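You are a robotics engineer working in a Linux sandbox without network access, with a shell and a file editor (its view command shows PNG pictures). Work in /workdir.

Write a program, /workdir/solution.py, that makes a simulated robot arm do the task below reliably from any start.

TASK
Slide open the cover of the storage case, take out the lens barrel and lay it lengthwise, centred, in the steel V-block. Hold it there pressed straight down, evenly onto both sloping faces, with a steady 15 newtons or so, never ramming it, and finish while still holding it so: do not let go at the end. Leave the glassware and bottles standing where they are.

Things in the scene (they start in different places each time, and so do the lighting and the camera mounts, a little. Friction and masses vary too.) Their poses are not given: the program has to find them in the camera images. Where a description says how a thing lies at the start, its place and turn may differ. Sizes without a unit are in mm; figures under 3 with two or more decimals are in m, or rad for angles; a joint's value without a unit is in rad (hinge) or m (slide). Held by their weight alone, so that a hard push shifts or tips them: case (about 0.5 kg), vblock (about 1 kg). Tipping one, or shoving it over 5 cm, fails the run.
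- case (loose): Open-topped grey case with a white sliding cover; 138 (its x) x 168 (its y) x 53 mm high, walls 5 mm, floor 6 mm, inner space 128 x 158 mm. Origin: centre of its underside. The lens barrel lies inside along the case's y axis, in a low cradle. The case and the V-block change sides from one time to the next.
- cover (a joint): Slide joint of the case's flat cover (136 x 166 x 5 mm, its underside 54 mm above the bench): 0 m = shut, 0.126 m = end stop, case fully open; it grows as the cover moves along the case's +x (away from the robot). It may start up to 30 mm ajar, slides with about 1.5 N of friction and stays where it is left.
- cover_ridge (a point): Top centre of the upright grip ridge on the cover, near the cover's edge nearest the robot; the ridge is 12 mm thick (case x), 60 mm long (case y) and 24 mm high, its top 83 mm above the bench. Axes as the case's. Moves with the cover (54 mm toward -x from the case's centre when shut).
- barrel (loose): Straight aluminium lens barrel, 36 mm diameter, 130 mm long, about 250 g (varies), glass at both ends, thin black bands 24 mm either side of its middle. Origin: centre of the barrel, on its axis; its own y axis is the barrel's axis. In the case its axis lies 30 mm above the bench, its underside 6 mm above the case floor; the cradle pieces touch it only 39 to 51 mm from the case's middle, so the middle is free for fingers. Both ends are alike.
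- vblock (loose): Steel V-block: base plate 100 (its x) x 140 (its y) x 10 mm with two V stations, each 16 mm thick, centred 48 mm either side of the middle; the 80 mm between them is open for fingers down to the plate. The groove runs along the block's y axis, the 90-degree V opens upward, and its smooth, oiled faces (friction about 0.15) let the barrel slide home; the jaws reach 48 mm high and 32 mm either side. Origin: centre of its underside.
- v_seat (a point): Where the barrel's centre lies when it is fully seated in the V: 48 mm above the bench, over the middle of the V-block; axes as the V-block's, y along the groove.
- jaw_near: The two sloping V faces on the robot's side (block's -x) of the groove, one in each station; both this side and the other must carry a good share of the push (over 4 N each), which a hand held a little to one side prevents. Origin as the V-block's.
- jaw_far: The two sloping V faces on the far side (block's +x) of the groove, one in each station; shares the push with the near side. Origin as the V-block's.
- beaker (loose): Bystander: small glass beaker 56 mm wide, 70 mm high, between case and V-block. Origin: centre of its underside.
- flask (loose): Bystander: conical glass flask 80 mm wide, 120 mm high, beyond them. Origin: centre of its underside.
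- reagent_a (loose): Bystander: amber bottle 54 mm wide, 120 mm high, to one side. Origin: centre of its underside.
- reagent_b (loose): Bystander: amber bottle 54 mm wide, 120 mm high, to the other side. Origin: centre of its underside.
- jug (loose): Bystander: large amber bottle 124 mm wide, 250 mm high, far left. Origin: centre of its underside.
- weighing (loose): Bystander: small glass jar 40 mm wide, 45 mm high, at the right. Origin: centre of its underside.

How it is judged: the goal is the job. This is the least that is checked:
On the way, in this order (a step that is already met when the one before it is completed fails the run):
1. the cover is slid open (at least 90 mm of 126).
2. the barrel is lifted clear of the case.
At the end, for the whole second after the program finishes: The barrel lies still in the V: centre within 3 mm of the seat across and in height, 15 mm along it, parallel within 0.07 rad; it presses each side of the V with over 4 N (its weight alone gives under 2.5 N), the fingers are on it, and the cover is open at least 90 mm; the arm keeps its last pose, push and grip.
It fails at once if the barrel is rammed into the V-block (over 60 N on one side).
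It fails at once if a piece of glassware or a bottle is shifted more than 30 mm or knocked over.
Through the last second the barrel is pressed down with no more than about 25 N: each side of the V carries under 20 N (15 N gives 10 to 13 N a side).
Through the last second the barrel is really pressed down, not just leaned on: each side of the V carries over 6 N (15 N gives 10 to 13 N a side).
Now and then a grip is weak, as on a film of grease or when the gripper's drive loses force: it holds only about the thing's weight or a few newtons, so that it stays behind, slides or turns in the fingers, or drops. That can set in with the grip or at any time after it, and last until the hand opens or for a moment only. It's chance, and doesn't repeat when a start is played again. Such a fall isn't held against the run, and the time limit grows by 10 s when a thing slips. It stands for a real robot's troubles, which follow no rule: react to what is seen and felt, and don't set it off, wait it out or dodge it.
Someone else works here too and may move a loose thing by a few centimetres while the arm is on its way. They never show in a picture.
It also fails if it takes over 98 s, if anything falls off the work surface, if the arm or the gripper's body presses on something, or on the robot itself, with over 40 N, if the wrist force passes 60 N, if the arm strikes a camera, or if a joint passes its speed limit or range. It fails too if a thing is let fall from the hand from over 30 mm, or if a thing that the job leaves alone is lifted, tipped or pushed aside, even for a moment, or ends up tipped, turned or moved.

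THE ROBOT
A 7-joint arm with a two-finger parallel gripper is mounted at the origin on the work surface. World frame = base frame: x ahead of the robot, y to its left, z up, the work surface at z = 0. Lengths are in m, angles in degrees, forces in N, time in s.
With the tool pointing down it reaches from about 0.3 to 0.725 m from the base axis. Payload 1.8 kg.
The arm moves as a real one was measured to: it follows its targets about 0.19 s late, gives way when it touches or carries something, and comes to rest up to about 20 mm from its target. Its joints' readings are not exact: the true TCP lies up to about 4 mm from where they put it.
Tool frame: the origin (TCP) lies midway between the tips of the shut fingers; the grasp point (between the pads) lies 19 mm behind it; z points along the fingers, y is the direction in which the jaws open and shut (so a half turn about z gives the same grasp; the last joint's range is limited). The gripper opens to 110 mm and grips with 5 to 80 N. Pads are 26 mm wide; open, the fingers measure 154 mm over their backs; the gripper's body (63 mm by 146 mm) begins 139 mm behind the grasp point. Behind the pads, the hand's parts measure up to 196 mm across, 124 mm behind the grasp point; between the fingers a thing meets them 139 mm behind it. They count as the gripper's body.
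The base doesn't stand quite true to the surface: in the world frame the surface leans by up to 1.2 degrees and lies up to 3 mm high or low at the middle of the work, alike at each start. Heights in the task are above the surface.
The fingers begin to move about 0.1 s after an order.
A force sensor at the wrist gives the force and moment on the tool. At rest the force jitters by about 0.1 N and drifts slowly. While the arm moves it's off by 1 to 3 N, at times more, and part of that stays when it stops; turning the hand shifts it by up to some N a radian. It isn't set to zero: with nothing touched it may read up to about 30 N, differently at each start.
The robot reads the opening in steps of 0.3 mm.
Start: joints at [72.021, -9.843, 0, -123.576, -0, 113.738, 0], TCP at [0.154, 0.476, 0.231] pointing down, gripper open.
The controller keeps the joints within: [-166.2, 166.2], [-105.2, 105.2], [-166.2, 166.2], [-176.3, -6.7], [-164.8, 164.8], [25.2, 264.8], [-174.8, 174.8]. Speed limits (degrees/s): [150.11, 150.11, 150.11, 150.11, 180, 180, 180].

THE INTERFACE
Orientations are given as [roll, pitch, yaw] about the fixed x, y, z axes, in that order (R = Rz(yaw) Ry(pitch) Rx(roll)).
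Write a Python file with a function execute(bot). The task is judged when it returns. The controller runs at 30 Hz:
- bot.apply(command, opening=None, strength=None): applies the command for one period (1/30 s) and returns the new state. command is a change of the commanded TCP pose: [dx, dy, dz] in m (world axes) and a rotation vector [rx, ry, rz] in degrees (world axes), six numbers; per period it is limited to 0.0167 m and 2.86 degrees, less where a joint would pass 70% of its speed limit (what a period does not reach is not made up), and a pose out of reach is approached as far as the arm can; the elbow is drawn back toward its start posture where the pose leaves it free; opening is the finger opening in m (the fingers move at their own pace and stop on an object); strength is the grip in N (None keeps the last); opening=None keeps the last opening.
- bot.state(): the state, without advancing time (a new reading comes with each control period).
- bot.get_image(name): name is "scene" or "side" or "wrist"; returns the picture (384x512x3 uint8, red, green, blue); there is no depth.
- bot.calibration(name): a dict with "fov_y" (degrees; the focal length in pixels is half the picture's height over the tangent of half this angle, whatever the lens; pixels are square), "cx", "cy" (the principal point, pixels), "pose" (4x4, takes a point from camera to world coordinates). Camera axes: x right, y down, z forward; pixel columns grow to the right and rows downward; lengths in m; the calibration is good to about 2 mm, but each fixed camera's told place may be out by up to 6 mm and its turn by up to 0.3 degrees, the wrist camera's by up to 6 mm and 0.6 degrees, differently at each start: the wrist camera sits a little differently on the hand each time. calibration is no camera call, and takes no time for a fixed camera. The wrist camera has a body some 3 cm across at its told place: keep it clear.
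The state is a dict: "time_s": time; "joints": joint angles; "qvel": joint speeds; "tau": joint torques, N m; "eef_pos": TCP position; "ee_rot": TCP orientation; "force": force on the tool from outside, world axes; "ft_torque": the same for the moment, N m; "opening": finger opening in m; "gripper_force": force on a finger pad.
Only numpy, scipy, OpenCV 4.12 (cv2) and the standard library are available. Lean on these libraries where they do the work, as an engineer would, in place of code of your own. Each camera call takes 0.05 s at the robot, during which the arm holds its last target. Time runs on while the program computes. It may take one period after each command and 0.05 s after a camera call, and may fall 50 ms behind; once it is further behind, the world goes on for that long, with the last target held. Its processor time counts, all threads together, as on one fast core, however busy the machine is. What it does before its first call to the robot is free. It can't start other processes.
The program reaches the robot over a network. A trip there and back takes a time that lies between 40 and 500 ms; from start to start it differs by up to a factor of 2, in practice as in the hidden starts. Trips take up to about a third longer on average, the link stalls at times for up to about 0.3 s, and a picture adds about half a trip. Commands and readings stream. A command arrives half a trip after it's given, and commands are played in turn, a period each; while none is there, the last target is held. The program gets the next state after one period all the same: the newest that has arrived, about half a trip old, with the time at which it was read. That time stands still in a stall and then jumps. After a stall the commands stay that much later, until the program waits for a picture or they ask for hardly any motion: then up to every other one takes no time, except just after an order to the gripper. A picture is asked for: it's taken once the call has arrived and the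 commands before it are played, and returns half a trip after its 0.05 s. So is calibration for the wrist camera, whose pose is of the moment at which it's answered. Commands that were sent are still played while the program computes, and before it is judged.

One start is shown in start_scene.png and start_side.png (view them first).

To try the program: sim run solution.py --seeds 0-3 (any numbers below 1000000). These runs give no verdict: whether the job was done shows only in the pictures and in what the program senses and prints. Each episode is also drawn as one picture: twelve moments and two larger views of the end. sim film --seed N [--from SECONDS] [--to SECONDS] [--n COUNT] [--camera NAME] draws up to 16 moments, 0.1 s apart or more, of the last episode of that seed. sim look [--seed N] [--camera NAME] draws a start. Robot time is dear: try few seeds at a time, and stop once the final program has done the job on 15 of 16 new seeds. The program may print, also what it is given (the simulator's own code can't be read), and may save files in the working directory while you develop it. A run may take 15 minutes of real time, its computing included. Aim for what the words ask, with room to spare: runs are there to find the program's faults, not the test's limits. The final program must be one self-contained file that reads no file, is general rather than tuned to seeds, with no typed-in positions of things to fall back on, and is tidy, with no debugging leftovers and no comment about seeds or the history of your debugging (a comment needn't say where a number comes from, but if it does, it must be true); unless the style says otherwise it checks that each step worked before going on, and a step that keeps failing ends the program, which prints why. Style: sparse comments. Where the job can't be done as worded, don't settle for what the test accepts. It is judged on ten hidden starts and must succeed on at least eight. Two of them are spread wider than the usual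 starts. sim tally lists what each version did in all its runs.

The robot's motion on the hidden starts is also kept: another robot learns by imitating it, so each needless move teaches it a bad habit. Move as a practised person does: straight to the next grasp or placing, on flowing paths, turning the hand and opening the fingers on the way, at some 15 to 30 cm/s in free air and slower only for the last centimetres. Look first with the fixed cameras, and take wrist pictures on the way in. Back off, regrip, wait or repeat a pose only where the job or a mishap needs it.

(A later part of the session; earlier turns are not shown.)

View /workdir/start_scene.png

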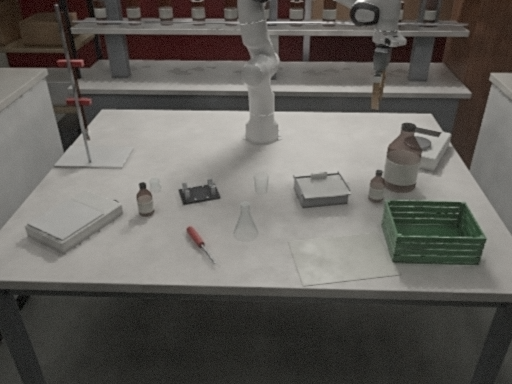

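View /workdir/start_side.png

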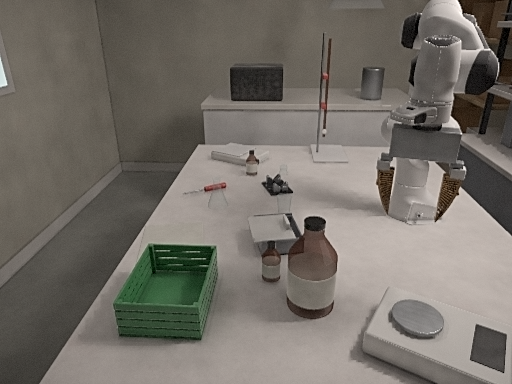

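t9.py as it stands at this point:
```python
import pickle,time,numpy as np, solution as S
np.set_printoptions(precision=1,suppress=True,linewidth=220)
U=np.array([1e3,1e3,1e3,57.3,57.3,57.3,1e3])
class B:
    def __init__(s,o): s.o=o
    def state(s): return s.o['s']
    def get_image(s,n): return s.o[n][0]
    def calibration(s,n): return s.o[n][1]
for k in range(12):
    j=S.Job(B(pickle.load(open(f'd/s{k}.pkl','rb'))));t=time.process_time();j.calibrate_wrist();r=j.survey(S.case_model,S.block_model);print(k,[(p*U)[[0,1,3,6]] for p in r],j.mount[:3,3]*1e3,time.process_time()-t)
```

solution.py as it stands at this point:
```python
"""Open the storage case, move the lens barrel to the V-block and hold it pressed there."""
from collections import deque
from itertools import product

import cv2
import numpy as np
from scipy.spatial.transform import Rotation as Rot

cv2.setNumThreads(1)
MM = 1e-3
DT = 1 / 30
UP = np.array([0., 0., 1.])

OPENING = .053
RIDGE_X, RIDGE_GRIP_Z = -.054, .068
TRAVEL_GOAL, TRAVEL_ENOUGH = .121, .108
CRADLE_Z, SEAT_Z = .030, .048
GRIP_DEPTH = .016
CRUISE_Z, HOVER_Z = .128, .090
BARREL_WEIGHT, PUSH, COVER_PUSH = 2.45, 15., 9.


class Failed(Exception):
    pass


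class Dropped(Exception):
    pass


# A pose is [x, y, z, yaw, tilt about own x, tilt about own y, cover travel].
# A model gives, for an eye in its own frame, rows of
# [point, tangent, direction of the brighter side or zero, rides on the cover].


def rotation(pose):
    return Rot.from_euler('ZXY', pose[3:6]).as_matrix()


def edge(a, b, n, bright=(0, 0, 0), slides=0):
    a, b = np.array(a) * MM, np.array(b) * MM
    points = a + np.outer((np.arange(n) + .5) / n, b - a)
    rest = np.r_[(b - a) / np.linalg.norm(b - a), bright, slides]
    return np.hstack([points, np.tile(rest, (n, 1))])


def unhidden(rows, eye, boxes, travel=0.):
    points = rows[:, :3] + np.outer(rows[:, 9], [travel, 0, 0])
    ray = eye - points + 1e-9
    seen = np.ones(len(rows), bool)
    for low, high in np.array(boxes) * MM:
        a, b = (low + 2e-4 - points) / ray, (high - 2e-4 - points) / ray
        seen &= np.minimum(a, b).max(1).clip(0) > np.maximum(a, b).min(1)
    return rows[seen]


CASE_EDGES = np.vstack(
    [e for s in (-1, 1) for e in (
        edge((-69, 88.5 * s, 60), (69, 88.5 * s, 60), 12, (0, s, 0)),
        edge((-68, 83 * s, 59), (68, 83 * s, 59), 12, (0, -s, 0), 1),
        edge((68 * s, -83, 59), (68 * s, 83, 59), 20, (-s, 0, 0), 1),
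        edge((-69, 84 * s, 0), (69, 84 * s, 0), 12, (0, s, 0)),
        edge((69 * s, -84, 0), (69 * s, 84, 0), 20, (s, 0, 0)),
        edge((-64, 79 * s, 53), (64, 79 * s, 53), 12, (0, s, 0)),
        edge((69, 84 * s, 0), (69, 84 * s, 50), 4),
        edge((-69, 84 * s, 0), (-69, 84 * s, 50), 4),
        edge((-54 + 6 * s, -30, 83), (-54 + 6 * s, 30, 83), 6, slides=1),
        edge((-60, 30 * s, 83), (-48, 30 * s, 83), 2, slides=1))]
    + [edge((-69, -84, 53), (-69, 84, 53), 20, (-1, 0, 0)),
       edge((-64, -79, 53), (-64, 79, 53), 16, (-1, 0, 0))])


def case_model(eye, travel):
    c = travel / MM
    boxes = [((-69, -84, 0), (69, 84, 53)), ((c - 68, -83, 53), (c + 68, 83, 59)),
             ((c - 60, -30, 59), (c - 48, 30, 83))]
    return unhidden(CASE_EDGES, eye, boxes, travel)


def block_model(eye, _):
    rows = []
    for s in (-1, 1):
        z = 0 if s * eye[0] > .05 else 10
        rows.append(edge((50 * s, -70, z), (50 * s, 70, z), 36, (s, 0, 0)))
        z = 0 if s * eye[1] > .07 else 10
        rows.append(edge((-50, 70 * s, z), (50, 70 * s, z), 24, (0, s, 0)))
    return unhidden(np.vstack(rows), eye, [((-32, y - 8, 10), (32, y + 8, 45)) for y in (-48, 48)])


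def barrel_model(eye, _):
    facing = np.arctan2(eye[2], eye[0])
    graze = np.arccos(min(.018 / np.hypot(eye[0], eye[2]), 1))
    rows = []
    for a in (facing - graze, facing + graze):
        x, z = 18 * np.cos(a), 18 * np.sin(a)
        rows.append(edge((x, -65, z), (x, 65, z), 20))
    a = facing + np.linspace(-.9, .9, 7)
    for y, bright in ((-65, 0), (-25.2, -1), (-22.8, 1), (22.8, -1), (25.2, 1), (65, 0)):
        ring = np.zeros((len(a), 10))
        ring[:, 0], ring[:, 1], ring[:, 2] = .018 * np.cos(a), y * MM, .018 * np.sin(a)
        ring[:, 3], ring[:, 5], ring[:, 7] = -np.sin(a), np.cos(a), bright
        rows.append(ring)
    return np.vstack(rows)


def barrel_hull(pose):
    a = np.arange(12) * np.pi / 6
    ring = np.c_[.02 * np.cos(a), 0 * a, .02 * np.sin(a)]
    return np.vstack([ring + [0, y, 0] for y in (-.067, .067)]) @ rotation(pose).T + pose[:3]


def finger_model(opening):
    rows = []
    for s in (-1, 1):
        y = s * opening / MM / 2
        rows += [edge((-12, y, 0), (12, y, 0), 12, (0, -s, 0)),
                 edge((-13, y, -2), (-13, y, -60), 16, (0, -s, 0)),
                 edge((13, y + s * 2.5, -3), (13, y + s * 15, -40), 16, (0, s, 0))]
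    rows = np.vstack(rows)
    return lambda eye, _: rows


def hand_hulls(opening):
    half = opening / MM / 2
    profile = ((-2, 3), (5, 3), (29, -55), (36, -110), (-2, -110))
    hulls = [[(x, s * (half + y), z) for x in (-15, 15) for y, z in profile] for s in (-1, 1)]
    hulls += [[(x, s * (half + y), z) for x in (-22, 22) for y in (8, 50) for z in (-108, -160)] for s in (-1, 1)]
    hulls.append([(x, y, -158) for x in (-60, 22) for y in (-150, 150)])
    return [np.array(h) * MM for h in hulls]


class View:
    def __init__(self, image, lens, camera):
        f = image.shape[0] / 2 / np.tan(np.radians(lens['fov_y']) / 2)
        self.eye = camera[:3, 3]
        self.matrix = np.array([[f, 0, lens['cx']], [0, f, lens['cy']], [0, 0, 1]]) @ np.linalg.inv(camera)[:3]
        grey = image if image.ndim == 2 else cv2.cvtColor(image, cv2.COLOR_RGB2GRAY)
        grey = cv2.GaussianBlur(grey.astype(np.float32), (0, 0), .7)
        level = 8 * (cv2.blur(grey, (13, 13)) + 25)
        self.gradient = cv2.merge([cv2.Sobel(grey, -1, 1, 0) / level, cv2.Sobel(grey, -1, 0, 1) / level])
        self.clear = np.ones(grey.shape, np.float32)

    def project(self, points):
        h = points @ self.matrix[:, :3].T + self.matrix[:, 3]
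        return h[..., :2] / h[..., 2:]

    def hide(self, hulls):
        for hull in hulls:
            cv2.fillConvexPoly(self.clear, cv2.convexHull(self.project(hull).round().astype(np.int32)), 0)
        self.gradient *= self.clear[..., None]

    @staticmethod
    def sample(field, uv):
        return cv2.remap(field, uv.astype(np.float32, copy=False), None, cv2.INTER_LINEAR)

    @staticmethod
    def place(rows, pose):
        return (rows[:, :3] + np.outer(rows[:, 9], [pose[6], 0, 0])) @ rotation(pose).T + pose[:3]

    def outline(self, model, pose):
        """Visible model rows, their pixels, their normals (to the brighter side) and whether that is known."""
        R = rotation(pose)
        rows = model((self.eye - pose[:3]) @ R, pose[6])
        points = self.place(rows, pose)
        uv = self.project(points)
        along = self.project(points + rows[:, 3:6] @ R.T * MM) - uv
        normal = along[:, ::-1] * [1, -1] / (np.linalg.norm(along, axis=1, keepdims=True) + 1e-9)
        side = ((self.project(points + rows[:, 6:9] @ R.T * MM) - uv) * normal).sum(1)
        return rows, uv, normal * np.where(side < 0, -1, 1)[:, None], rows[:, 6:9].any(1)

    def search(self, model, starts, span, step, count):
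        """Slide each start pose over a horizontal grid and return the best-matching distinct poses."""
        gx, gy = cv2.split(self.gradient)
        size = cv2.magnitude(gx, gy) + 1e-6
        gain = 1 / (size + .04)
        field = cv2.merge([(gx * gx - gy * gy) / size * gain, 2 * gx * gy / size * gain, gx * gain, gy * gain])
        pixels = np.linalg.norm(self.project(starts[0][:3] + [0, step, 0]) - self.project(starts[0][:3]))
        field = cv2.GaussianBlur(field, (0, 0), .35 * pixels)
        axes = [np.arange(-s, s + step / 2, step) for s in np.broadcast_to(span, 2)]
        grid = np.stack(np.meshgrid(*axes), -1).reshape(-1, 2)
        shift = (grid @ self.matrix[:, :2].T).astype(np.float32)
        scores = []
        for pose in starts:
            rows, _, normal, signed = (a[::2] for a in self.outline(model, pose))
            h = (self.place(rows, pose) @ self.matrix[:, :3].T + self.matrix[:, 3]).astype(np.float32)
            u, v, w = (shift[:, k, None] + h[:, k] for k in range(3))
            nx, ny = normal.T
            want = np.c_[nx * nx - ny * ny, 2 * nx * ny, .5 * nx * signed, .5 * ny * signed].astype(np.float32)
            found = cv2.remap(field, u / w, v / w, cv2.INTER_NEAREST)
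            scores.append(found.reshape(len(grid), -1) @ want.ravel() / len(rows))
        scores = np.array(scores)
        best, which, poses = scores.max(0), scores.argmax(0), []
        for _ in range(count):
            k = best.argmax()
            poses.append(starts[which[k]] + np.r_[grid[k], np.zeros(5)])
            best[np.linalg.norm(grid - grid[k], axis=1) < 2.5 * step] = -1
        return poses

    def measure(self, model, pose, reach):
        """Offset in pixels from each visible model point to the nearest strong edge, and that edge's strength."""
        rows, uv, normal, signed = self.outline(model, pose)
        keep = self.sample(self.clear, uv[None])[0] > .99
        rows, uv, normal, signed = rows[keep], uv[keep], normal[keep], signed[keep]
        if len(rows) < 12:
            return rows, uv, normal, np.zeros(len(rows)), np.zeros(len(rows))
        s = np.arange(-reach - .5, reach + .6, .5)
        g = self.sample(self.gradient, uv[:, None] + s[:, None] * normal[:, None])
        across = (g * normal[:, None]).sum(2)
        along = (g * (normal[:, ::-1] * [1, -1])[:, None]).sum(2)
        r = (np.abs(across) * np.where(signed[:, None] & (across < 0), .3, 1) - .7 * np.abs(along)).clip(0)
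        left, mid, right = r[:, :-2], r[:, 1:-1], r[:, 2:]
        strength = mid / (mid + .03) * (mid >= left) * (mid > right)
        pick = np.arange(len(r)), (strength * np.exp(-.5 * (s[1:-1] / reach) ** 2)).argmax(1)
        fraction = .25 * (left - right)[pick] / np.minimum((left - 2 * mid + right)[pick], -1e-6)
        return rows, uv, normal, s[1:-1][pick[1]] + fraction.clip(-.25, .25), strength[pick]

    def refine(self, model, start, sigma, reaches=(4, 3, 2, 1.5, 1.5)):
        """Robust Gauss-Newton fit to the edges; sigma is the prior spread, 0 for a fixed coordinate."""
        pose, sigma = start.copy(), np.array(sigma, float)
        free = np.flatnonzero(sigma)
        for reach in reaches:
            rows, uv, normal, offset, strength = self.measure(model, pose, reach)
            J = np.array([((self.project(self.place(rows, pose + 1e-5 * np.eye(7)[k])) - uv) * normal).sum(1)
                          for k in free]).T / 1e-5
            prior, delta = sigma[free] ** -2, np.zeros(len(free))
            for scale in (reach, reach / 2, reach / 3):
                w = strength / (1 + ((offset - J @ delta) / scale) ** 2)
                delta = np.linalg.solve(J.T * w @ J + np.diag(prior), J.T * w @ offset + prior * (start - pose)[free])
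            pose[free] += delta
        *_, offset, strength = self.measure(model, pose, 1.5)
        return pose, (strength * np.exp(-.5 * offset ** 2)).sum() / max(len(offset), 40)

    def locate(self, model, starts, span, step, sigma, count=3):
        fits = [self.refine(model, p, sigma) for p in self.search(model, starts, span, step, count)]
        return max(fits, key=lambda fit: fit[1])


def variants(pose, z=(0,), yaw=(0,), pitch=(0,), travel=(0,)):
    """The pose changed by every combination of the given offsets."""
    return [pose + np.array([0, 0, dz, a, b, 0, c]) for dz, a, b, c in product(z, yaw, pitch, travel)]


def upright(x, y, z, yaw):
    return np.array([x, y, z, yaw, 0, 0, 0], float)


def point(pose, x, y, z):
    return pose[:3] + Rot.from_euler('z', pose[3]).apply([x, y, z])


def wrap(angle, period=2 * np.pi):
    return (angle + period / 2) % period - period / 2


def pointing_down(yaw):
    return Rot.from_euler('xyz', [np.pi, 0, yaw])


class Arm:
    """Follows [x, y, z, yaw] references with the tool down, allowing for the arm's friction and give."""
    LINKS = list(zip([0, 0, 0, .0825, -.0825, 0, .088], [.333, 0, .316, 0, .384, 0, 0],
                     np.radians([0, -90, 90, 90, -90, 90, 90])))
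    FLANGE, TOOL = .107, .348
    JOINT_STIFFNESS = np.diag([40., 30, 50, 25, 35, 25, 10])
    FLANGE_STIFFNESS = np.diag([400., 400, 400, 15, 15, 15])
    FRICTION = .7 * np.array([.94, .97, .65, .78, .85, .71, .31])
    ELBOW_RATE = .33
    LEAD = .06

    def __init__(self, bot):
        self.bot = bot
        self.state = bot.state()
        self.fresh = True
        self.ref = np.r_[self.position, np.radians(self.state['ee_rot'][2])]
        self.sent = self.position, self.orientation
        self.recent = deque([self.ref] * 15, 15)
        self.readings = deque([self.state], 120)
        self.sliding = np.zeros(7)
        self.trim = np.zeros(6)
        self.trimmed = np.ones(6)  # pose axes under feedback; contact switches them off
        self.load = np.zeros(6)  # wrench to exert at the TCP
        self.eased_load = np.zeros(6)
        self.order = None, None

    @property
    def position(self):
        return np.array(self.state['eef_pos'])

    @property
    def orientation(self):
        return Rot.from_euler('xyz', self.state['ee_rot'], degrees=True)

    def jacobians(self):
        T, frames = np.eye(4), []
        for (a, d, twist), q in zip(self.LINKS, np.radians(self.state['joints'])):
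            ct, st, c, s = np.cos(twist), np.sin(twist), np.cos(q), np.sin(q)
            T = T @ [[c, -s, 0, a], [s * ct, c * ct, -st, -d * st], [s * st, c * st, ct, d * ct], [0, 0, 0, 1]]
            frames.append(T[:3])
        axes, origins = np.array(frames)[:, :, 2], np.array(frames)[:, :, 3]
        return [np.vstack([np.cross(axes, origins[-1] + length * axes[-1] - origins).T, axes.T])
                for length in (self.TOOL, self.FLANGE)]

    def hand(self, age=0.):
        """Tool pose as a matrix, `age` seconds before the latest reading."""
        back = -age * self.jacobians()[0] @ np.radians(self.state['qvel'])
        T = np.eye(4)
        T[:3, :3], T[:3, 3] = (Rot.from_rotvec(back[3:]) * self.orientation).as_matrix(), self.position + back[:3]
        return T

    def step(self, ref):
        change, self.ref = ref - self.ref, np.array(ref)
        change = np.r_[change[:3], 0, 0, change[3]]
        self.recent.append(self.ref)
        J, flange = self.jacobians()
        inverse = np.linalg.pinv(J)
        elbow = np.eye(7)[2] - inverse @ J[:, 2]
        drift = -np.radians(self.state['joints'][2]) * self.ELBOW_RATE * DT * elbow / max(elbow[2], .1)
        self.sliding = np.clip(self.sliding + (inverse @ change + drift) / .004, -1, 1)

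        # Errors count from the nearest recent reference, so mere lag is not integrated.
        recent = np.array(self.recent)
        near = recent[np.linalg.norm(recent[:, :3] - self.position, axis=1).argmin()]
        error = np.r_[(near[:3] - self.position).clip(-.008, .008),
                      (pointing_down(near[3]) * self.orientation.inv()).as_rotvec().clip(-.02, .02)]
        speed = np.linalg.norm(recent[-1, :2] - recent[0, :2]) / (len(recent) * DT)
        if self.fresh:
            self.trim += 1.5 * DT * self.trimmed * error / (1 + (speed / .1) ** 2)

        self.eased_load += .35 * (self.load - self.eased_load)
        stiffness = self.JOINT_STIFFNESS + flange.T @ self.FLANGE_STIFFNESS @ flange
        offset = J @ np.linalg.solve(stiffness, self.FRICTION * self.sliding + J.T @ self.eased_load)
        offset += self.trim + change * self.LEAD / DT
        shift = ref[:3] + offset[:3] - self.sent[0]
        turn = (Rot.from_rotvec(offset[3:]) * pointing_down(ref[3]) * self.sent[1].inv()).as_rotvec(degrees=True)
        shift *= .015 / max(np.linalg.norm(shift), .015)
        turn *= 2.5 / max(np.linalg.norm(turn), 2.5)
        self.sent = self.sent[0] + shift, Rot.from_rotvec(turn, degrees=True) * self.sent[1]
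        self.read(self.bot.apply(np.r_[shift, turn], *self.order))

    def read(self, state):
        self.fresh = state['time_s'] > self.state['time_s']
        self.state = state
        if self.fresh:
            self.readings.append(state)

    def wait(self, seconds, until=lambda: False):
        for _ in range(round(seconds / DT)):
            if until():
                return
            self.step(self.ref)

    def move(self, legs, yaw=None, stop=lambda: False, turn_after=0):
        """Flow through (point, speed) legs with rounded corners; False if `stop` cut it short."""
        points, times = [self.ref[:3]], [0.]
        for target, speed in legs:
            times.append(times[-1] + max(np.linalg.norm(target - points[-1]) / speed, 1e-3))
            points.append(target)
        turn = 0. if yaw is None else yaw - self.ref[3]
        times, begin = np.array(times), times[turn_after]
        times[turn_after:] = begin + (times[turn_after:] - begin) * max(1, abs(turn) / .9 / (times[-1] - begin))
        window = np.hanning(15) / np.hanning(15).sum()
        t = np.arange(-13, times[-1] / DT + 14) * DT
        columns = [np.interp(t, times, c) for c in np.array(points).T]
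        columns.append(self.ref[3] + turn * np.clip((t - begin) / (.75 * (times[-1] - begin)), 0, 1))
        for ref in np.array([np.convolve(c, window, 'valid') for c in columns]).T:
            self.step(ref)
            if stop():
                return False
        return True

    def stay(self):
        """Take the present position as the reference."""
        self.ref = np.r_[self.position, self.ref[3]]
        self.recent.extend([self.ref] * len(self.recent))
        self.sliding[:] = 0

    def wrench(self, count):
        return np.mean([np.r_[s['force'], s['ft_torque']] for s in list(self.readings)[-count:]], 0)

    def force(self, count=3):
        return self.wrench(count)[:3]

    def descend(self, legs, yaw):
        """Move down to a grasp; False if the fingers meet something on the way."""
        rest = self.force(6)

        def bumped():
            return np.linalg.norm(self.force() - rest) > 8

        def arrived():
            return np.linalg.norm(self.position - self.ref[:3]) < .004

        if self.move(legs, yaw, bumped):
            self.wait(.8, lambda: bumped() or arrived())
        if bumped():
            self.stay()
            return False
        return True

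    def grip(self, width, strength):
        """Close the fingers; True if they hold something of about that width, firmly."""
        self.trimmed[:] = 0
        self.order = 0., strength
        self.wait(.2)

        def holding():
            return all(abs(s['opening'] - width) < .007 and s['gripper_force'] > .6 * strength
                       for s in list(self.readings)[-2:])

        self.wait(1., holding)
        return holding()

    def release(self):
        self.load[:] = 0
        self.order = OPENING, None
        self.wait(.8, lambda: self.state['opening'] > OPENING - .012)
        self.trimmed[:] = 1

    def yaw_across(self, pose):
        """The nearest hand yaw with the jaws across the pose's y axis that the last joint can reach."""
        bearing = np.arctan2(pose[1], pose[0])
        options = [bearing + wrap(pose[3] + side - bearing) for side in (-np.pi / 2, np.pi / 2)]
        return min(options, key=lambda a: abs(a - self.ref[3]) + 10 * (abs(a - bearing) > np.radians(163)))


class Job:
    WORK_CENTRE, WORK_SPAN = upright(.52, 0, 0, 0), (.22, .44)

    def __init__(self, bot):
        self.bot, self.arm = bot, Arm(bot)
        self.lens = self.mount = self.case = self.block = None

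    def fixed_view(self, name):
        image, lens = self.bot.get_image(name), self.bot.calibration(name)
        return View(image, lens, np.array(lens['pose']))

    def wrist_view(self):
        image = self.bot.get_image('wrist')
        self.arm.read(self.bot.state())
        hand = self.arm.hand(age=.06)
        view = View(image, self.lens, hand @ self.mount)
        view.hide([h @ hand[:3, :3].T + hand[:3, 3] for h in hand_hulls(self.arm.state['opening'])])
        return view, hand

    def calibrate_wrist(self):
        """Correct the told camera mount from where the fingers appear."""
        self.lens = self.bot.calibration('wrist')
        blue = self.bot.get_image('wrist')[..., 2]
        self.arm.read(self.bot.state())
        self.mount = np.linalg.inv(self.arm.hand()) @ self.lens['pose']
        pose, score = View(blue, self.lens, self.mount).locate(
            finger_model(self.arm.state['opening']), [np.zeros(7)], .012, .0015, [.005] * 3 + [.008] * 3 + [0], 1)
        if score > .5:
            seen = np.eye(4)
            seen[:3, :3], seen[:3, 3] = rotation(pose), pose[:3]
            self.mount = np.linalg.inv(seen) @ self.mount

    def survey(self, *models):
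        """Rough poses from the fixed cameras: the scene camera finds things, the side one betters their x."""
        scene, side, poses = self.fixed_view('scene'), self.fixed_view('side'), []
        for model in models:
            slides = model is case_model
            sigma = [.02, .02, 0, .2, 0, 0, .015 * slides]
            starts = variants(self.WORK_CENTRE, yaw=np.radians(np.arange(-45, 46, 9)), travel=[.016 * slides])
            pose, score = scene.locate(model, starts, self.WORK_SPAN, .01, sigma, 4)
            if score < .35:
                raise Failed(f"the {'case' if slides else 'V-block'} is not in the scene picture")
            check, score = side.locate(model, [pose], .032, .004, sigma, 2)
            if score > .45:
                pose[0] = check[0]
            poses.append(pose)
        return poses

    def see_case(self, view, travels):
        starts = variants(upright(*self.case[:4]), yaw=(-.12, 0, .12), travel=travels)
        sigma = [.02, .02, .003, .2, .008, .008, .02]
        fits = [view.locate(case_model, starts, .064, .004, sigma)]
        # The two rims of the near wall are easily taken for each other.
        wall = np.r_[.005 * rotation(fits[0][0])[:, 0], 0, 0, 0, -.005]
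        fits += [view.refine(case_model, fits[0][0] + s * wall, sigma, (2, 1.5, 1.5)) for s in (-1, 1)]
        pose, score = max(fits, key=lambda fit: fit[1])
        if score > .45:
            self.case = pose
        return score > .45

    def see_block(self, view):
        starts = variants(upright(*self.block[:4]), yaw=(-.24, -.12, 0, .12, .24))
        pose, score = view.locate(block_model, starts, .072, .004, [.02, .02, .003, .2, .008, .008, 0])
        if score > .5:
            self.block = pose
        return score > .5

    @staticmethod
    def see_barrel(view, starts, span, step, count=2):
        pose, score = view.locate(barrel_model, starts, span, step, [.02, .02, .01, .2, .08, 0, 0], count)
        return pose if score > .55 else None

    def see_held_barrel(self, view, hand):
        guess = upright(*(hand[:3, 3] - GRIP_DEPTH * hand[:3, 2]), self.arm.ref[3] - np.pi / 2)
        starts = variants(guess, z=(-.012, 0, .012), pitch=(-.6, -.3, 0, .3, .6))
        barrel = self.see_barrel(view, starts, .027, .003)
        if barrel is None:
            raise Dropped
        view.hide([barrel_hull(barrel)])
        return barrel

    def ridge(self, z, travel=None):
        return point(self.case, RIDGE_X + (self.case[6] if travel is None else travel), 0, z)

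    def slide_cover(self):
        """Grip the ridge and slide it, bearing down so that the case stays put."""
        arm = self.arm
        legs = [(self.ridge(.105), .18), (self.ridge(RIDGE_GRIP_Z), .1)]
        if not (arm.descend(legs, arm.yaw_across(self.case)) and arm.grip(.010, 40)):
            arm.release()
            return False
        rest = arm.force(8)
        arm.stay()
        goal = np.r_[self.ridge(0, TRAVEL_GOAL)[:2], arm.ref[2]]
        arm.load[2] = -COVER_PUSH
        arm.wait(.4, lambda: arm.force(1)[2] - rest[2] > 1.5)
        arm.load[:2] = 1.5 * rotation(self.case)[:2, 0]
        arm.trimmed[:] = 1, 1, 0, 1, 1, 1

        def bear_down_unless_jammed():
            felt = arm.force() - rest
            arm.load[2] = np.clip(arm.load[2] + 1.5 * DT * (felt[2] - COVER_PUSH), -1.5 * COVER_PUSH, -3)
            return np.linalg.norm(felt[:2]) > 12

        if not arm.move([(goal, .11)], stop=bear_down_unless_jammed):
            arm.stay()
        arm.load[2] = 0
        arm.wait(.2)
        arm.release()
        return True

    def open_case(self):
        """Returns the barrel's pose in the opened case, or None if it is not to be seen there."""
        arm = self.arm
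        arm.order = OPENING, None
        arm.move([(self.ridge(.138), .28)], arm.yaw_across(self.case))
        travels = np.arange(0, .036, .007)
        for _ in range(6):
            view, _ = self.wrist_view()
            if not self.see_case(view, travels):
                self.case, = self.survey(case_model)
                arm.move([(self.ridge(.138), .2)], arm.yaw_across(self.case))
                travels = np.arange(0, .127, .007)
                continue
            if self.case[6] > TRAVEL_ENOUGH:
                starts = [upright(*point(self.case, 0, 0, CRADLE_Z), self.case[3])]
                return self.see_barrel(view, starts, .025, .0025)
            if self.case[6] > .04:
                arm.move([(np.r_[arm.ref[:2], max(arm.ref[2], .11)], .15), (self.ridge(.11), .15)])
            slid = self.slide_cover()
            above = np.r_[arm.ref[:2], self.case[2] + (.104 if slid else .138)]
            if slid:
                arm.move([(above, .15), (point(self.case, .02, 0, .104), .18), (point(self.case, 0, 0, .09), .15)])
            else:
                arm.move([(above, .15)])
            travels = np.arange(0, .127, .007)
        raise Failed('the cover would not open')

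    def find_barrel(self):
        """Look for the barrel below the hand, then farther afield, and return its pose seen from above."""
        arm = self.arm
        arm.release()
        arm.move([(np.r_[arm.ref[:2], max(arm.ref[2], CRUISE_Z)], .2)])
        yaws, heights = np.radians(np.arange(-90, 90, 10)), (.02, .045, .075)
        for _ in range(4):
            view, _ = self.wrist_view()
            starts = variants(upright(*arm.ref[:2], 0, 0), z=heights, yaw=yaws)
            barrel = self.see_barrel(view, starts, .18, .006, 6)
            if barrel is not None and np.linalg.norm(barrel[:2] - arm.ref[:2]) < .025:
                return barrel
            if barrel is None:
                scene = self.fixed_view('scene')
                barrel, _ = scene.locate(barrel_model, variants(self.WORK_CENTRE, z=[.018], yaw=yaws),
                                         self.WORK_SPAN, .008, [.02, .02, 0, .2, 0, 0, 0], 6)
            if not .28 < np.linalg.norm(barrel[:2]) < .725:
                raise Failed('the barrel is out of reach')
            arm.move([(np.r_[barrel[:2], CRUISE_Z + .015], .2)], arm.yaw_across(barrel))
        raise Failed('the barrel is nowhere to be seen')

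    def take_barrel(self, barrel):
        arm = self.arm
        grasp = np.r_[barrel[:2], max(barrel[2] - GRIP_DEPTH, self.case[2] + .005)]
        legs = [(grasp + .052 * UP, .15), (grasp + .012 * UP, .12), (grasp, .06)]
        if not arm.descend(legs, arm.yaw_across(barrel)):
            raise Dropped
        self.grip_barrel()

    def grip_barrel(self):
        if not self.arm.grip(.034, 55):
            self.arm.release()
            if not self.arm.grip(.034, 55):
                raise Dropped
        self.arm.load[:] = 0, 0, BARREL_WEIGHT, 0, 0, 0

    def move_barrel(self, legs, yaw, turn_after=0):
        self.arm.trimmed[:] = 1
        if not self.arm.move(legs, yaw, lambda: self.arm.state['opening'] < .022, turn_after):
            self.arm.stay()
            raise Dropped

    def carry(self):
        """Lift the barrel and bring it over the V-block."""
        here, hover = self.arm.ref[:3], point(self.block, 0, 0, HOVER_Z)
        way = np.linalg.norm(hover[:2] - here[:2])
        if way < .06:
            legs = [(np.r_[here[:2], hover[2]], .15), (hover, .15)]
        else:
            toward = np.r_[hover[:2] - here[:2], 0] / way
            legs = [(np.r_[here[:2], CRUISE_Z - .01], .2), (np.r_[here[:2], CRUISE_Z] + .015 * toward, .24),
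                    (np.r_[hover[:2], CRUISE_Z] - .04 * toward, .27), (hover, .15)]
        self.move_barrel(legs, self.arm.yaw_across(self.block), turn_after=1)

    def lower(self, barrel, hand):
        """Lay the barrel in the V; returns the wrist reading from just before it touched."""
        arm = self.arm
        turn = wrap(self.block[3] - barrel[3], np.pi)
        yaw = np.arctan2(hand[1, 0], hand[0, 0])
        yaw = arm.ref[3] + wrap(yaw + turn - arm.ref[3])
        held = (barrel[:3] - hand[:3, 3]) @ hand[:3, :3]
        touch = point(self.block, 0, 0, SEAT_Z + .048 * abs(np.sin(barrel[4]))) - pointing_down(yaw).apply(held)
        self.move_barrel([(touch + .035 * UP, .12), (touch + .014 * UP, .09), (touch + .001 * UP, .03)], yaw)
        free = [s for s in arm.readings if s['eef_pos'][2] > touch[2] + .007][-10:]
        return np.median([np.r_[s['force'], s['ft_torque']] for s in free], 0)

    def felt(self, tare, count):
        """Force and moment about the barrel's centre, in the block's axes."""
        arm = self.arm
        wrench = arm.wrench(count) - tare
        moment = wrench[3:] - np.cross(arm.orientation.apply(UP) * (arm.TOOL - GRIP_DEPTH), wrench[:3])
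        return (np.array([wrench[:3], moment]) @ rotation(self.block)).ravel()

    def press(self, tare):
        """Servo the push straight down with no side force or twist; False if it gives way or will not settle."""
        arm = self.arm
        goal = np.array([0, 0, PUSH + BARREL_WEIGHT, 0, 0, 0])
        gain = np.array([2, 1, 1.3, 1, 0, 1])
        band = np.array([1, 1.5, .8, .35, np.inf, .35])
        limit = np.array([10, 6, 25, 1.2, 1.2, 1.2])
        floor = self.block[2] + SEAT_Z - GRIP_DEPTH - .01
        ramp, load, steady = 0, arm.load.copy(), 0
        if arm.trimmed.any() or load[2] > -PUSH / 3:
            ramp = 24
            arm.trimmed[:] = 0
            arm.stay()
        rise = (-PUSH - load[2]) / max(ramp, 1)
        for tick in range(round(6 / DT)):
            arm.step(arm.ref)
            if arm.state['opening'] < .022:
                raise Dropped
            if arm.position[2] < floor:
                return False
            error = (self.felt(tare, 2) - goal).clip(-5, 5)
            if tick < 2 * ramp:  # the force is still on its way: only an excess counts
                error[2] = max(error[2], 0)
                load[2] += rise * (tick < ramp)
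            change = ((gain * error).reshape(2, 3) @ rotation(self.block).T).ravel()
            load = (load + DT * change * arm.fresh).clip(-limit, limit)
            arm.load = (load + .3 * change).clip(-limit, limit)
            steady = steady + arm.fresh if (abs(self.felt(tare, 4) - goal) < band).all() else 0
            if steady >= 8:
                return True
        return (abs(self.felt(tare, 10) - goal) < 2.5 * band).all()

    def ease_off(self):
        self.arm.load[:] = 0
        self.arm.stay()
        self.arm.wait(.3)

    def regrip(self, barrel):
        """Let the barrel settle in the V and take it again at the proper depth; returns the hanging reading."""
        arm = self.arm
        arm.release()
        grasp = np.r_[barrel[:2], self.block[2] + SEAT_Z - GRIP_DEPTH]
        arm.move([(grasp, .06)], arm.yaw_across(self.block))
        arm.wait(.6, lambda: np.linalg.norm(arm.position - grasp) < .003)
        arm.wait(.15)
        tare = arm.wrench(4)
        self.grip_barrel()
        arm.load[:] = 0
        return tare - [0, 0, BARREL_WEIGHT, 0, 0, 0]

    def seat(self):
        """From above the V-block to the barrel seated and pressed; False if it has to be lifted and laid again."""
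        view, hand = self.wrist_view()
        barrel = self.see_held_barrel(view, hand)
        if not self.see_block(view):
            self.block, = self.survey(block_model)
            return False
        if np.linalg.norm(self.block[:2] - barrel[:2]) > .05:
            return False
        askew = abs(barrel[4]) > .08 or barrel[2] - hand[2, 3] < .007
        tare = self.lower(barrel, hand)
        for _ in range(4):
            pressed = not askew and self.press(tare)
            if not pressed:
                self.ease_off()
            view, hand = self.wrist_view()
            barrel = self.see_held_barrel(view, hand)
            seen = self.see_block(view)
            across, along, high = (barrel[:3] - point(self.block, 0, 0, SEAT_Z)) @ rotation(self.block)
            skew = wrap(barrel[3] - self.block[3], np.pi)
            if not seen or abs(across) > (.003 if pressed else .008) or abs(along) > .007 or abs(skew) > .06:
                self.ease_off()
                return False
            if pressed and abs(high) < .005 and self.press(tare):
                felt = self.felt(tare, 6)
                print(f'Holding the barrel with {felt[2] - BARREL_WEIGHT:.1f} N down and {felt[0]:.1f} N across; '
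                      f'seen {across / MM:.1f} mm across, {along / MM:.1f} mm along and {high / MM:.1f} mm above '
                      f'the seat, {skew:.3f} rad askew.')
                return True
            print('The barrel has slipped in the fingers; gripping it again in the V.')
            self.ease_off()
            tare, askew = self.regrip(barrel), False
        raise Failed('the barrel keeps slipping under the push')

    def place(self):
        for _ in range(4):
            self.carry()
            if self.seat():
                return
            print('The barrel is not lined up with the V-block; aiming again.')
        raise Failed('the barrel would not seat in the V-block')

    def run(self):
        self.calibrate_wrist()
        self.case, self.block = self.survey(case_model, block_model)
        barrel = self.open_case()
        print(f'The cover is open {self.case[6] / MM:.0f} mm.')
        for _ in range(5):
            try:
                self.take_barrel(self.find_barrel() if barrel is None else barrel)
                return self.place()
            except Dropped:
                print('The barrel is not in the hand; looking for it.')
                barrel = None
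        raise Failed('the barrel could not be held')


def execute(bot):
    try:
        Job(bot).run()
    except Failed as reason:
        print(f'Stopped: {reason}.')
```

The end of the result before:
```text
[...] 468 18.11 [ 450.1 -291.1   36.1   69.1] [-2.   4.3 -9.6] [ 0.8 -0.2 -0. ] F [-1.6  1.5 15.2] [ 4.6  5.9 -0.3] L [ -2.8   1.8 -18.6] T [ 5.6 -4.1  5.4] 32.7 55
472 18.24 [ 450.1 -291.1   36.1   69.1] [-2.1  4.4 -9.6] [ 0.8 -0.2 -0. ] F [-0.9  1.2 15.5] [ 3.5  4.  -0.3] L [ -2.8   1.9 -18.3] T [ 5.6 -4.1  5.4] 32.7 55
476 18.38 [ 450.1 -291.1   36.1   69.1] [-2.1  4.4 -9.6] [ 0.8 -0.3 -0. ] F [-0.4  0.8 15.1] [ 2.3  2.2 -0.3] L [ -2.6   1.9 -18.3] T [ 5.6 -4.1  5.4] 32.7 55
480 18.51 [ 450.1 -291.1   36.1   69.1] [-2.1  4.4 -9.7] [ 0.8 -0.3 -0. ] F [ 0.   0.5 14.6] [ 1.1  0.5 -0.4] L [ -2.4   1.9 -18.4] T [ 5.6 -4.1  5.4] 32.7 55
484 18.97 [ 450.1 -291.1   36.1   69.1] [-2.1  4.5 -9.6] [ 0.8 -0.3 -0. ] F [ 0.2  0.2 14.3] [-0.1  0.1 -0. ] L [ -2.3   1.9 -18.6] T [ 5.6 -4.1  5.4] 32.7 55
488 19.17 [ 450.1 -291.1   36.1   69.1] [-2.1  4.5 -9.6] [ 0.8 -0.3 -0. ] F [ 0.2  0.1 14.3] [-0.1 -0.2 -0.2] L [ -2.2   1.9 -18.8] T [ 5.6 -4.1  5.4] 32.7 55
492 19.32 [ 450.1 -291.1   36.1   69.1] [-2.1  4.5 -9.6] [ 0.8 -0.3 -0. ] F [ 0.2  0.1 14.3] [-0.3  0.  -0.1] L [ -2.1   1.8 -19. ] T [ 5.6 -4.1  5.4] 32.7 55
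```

```bash
cd /workdir; cat > ed.py <<'E'
class Ed:
    def __init__(s): s.s=open('/workdir/solution.py').read()
    def rep(s,a,b):
        assert s.s.count(a)==1,(a,s.s.count(a)); s.s=s.s.replace(a,b)
    def span(s,a,b,new):
        assert s.s.count(a)==1,a; i=s.s.index(a);j=s.s.index(b,i); s.s=s.s[:i]+new+s.s[j:]
    def save(s):
        open('/workdir/solution.py','w').write(s.s); open('/workdir/test.py','w').write(s.s+open('/workdir/harness.py').read())
E
python3 - <<'E'
from ed import Ed
e=Ed()
e.rep("gain = 1 / (size + .04)","gain = 1 / (size + self.CONTRAST)")
e.rep("strength = mid / (mid + .03) *","strength = mid / (mid + self.CONTRAST) *")
e.rep("class View:\n","class View:\n    CONTRAST = .07  # relative gradient at which an edge counts half\n\n")
e.rep("""        edge((69, 84 * s, 0), (69, 84 * s, 50), 4),
""","""        edge((69 * s, 85, 60), (69 * s, 87.5, 60), 6, (s, 0, 0)),
        edge((69 * s, -85, 60), (69 * s, -87.5, 60), 4, (s, 0, 0)),
        edge((69, 84 * s, 0), (69, 84 * s, 50), 4),
""")
e.rep("(-69, 84, 53), 20,","(-69, 84, 53), 28,")
e.rep("""    return unhidden(np.vstack(rows), eye, [((-32""","""    if np.linalg.norm(eye) < .6:
        a = np.arange(10) * np.pi / 5
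        radial, tangent = np.c_[np.cos(a), np.sin(a), 0 * a], np.c_[-np.sin(a), np.cos(a), 0 * a]
        for screw in product((-.042, .042), (-.022, .022), [.012]):
            rows.append(np.c_[screw + .004 * radial, tangent, -radial, 0 * a])
    return unhidden(np.vstack(rows), eye, [((-32""")
e.span("        fits = [view.locate(case_model","        if score > .45:\n            self.case","""        pose, _ = view.locate(case_model, starts, .064, .004, sigma)
        # The cover is unmistakable, but the near wall has several like edges: try the body all along under it.
        along = np.r_[rotation(pose)[:, 0], 0, 0, 0, -1]
        options = [pose + d * along for d in np.arange(-.036, .037, .0015) if -.003 < pose[6] - d < .129]
        pose = max([pose] + options, key=lambda p: (view.matches(case_model, p) - .15).sum())
        pose, score = view.refine(case_model, pose, sigma, (2, 1.5, 1.5))
""")
e.span("        *_, offset, strength = self.measure(model, pose, 1.5)","    def locate","""        matches = self.matches(model, pose)
        return pose, matches.sum() / max(len(matches), 40)

    def matches(self, model, pose):
        *_, offset, strength = self.measure(model, pose, 1.5)
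        return strength * np.exp(-.5 * offset ** 2)

""")
e.rep("reaches=(4, 3, 2, 1.5, 1.5)","reaches=(5, 3, 2, 1.5, 1.5)")
e.save()
E
cat > ev.py <<'E'
import sys,glob,pickle,cv2,time,numpy as np
import solution as S
from scipy.spatial.transform import Rotation as Rot
np.set_printoptions(precision=1,suppress=True,linewidth=220)
U=np.array([1e3,1e3,1e3,57.3,57.3,57.3,1e3])
class B:
    def __init__(s,st): s.st=st
    def state(s): return s.st
def mk(L,k):
    im,lens,cam,s,n=L['views'][k];v=S.View(im,lens,cam)
    H=np.linalg.inv(Hm(L));hand=cam@H
    v.hide([h@hand[:3,:3].T+hand[:3,3] for h in S.hand_hulls(s['opening'])]);return v,hand,s
def Hm(L):
    p=L['fits'][0][2];T=np.eye(4);T[:3,:3]=S.rotation(p);T[:3,3]=p[:3];return np.linalg.inv(T)@L['views'][0][2]
if __name__=='__main__':
  A=[]
  for f in [f'logs/{k}.pkl' for k in sys.argv[1:]] or sorted(glob.glob('logs/*')):
    L=pickle.load(open(f,'rb'));print(f)
    case=L['fits'][1][2];block=L['fits'][2][2];first=True
    for k in range(3,len(L['views'])):
        names=[x[1] for x in L['fits'] if x[0]==k]
        if L['views'][k][2][2,3]>.6 or not names: continue
        v,hand,s=mk(L,k);j=S.Job(B(s));j.case,j.block=case,block;it=[];sc=[]
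        r0=S.View.refine
        def rf(self,*a,**kw):
            r=r0(self,*a,**kw);sc.append(round(float(r[1]),2));return r
        S.View.refine=rf;t=time.process_time()
        if 'case_model' in names:
            j.see_case(v,np.arange(0,.036 if first else .127,.007));first=False;case=j.case;print('  ',k,'case ',case*U,sc);it.append((S.case_model,case));sc.clear()
            if case[6]>.1:
                b=j.see_barrel(v,[S.upright(*S.point(case,0,0,.03),case[3])],.025,.0025);print('     barrel in case',(b[:3]-case[:3])@S.rotation(case)*1e3,(b-case)[3:5]*57.3,sc);it.append((S.barrel_model,b))
        elif 'block_model' in names:
            b=j.see_held_barrel(v,hand);j.see_block(v);block=j.block;print('  ',k,'block',block*U,'barrel',(b[:3]-block[:3])@S.rotation(block)*1e3,(b-block)[3:5]*57.3,'in hand',(b[:3]-hand[:3,3])@hand[:3,:3]*1e3,sc);it+=[(S.block_model,block),(S.barrel_model,b)]
        S.View.refine=r0
        if not it: continue
        o=cv2.resize(L['views'][k][0],None,fx=1.5,fy=1.5,interpolation=cv2.INTER_CUBIC)
        for (m,p),col in zip(it,[(255,0,0),(0,255,0)]):
            for u in v.outline(m,p)[1]: cv2.circle(o,tuple(((u+.5)*24-8).astype(int).tolist()),14,col,-1,cv2.LINE_AA,4)
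        A.append(o[130:410,190:590])
  n=4;A+=[A[0]*0]*(-len(A)%n);cv2.imwrite('v.png',np.vstack([np.hstack(A[i:i+n]) for i in range(0,len(A),n)])[...,::-1])
E
sed -i 's/if score > .45:/if score > .3:/; s/return score > .45/return score > .3/; s/if score > .5:/if score > .3:/; s/return score > .5$/return score > .3/; s/if score > .55 else/if score > .4 else/; s/if score < .35:/if score < .22:/' solution.py; python3 ev.py; sed -i 's/j.calibrate_wrist();/sc=[];L0=S.View.locate;S.View.locate=lambda *a:(lambda r:(sc.append(round(float(r[1]),2)),r)[1])(L0(*a));j.calibrate_wrist();/; s/time.process_time()-t)/sc);S.View.locate=L0/' t9.py; python3 t9.py
```

View /workdir/v.png

```text
logs/16900.pkl
   3 case  [ 513.5 -166.7   -2.5   22.8   -0.1    0.4   12.4] [0.51, 0.38, 0.49, 0.52]
   4 case  [ 511.5 -159.9   -3.1   22.7    0.2    0.4  126. ] [0.44, 0.5, 0.25, 0.5]
     barrel in case [ 0.9 -0.7 32.7] [-0.1  1.6] [0.71, 0.35]
   5 block [ 503.7 -173.5    0.    24.3    0.     0.    21.8] barrel [112.3 390.3 105.3] [-39.2   2.1] in hand [ -1.5   0.5 -17.7] [0.67, 0.38, 0.0, 0.0, 0.0]
   6 block [ 503.7 -173.5    0.    24.3    0.     0.    21.8] barrel [113.7 421.2  53. ] [-40.8   1.7] in hand [ -1.6   0.3 -17.6] [0.69, 0.34, 0.0, 0.0, 0.0]
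logs/17668.pkl
   3 case  [527.9 137.7  -2.  -19.    0.2  -0.   19.8] [0.59, 0.41, 0.31, 0.59]
   4 case  [522.2 139.9  -0.9 -19.1   0.3   0.2 125.6] [0.41, 0.32, 0.28, 0.49]
     barrel in case [-0.5  1.7 31.2] [-0.3  1. ] [0.58, 0.37]
   5 block [530.9 149.8   0.  -18.6   0.    0.   18.2] barrel [  44.1 -419.6  105.1] [-0.5  0.9] in hand [  3.4   0.3 -19.7] [0.65, 0.45, 0.0, 0.0, 0.0]
   6 block [530.9 149.8   0.  -18.6   0.    0.   18.2] barrel [  61.  -436.7   46.3] [-2.2  0.6] in hand [  3.4  -0.1 -19.8] [0.72, 0.43, 0.0, 0.0, 0.0]
logs/98455.pkl
   3 case  [464.7 197.2  -0.1 -20.6   0.    0.    1.8] [0.56, 0.37, 0.34, 0.56]
   4 case  [463.1 198.4   0.  -20.8   0.4   0.2 125.4] [0.45, 0.56, 0.35, 0.56]
     barrel in case [-0.2  6.6 33.7] [-0.2  2.1] [0.72, 0.33]
   5 block [459.9 181.    0.  -21.   -0.   -0.    0. ] barrel [ 111.  -221.8  105.8] [30.9  2. ] in hand [  4.    0.3 -17.9] [0.63, 0.47, 0.2, 0.13, 0.38]
   6 block [459.9 181.    0.  -21.   -0.   -0.    0. ] barrel [ 122.1 -227.3   49. ] [30.5  1.6] in hand [  4.    0.  -17.8] [0.73, 0.37, 0.13, 0.13, 0.13]
logs/992.pkl
   3 case  [ 569.6 -185.5   -3.6    8.8   -0.     0.2   23.3] [0.63, 0.43, 0.47, 0.63]
   4 case  [ 565.9 -180.6   -3.1    8.9    0.1    0.    62.8] [0.43, 0.23, 0.31, 0.43]
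   9 block [ 566.4 -173.4    0.    10.1    0.     0.    22.1] barrel [ 74.5 399.3 104.3] [-14.1   0.6] in hand [  2.4   0.3 -19.3] [0.62, 0.46, 0.0, 0.0, 0.0]
   10 block [ 566.4 -173.4    0.    10.1    0.     0.    22.1] barrel [ 81.4 393.1  48.6] [-14.6   0.7] in hand [  1.9  -0.1 -18.6] [0.69, 0.49, 0.0, 0.0, 0.0]
0 [array([457.2, 205.9, -19.9,   2.1]), array([489.7, -70.7,  10.2,   0. ])] [  68.2   22.5 -219.1] [0.64, 0.37, 0.39, 0.71, 0.65]
1 [array([ 566.7, -175.2,    9.9,   28.3]), array([573.9, 229.3,  -4.3,   0. ])] [  67.2   28.7 -219.9] [0.64, 0.51, 0.49, 0.68, 0.65]
2 [array([ 502.9, -160.7,   23.5,   23.1]), array([449.5, 235.4, -14.7,   0. ])] [  64.5   24.6 -218.4] [0.62, 0.4, 0.44, 0.71, 0.4]
3 [array([531. , 149. , -17.9,  26.4]), array([ 444.5, -269.2,  -19.1,    0. ])] [  69.    24.  -221.8] [0.65, 0.43, 0.44, 0.74, 0.75]
4 [array([576. , 262.6, -24. ,  27.9]), array([ 496.7, -240.2,  -14.5,    0. ])] [  63.2   24.3 -225. ] [0.65, 0.44, 0.4, 0.66, 0.71]
5 [array([ 538.6, -270.6,  -17.7,   33. ]), array([589.1, 213.3, -19.7,   0. ])] [  60.2   23.1 -223.1] [0.66, 0.5, 0.47, 0.75, 0.63]
6 [array([391.4, 261.5,  24.7,  30. ]), array([ 623.2, -294. ,   -7. ,    0. ])] [  65.    22.  -216.1] [0.66, 0.48, 0.38, 0.7, 0.75]
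7 [array([487.7, -83.2,   6.6,  18.9]), array([564. , 130.4,  14.5,   0. ])] [  65.1   26.8 -219.8] [0.63, 0.36, 0.4, 0.75, 0.72]
8 [array([447. , 228.4,  23.3,   8.9]), array([ 472. , -214.2,   -5.2,    0. ])] [  66.4   26.9 -219.5] [0.7, 0.38, 0.34, 0.67, 0.72]
9 [array([ 585.2, -265.4,   23.2,   28.4]), array([587.9, 141.8,  18.8,   0. ])] [  65.2   22.2 -219.4] [0.6, 0.49, 0.45, 0.72, 0.71]
10 [array([443.4, 170.8, -12.9,  27.7]), array([ 514.2, -243.5,   15.2,    0. ])] [  68.    28.3 -222.7] [0.62, 0.43, 0.4, 0.68, 0.68]
11 [array([433.6, 180. ,   4.2,   8.8]), array([ 526.1, -210.7,  -17. ,    0. ])] [  68.9   22.6 -223.4] [0.66, 0.46, 0.45, 0.67, 0.71]
```

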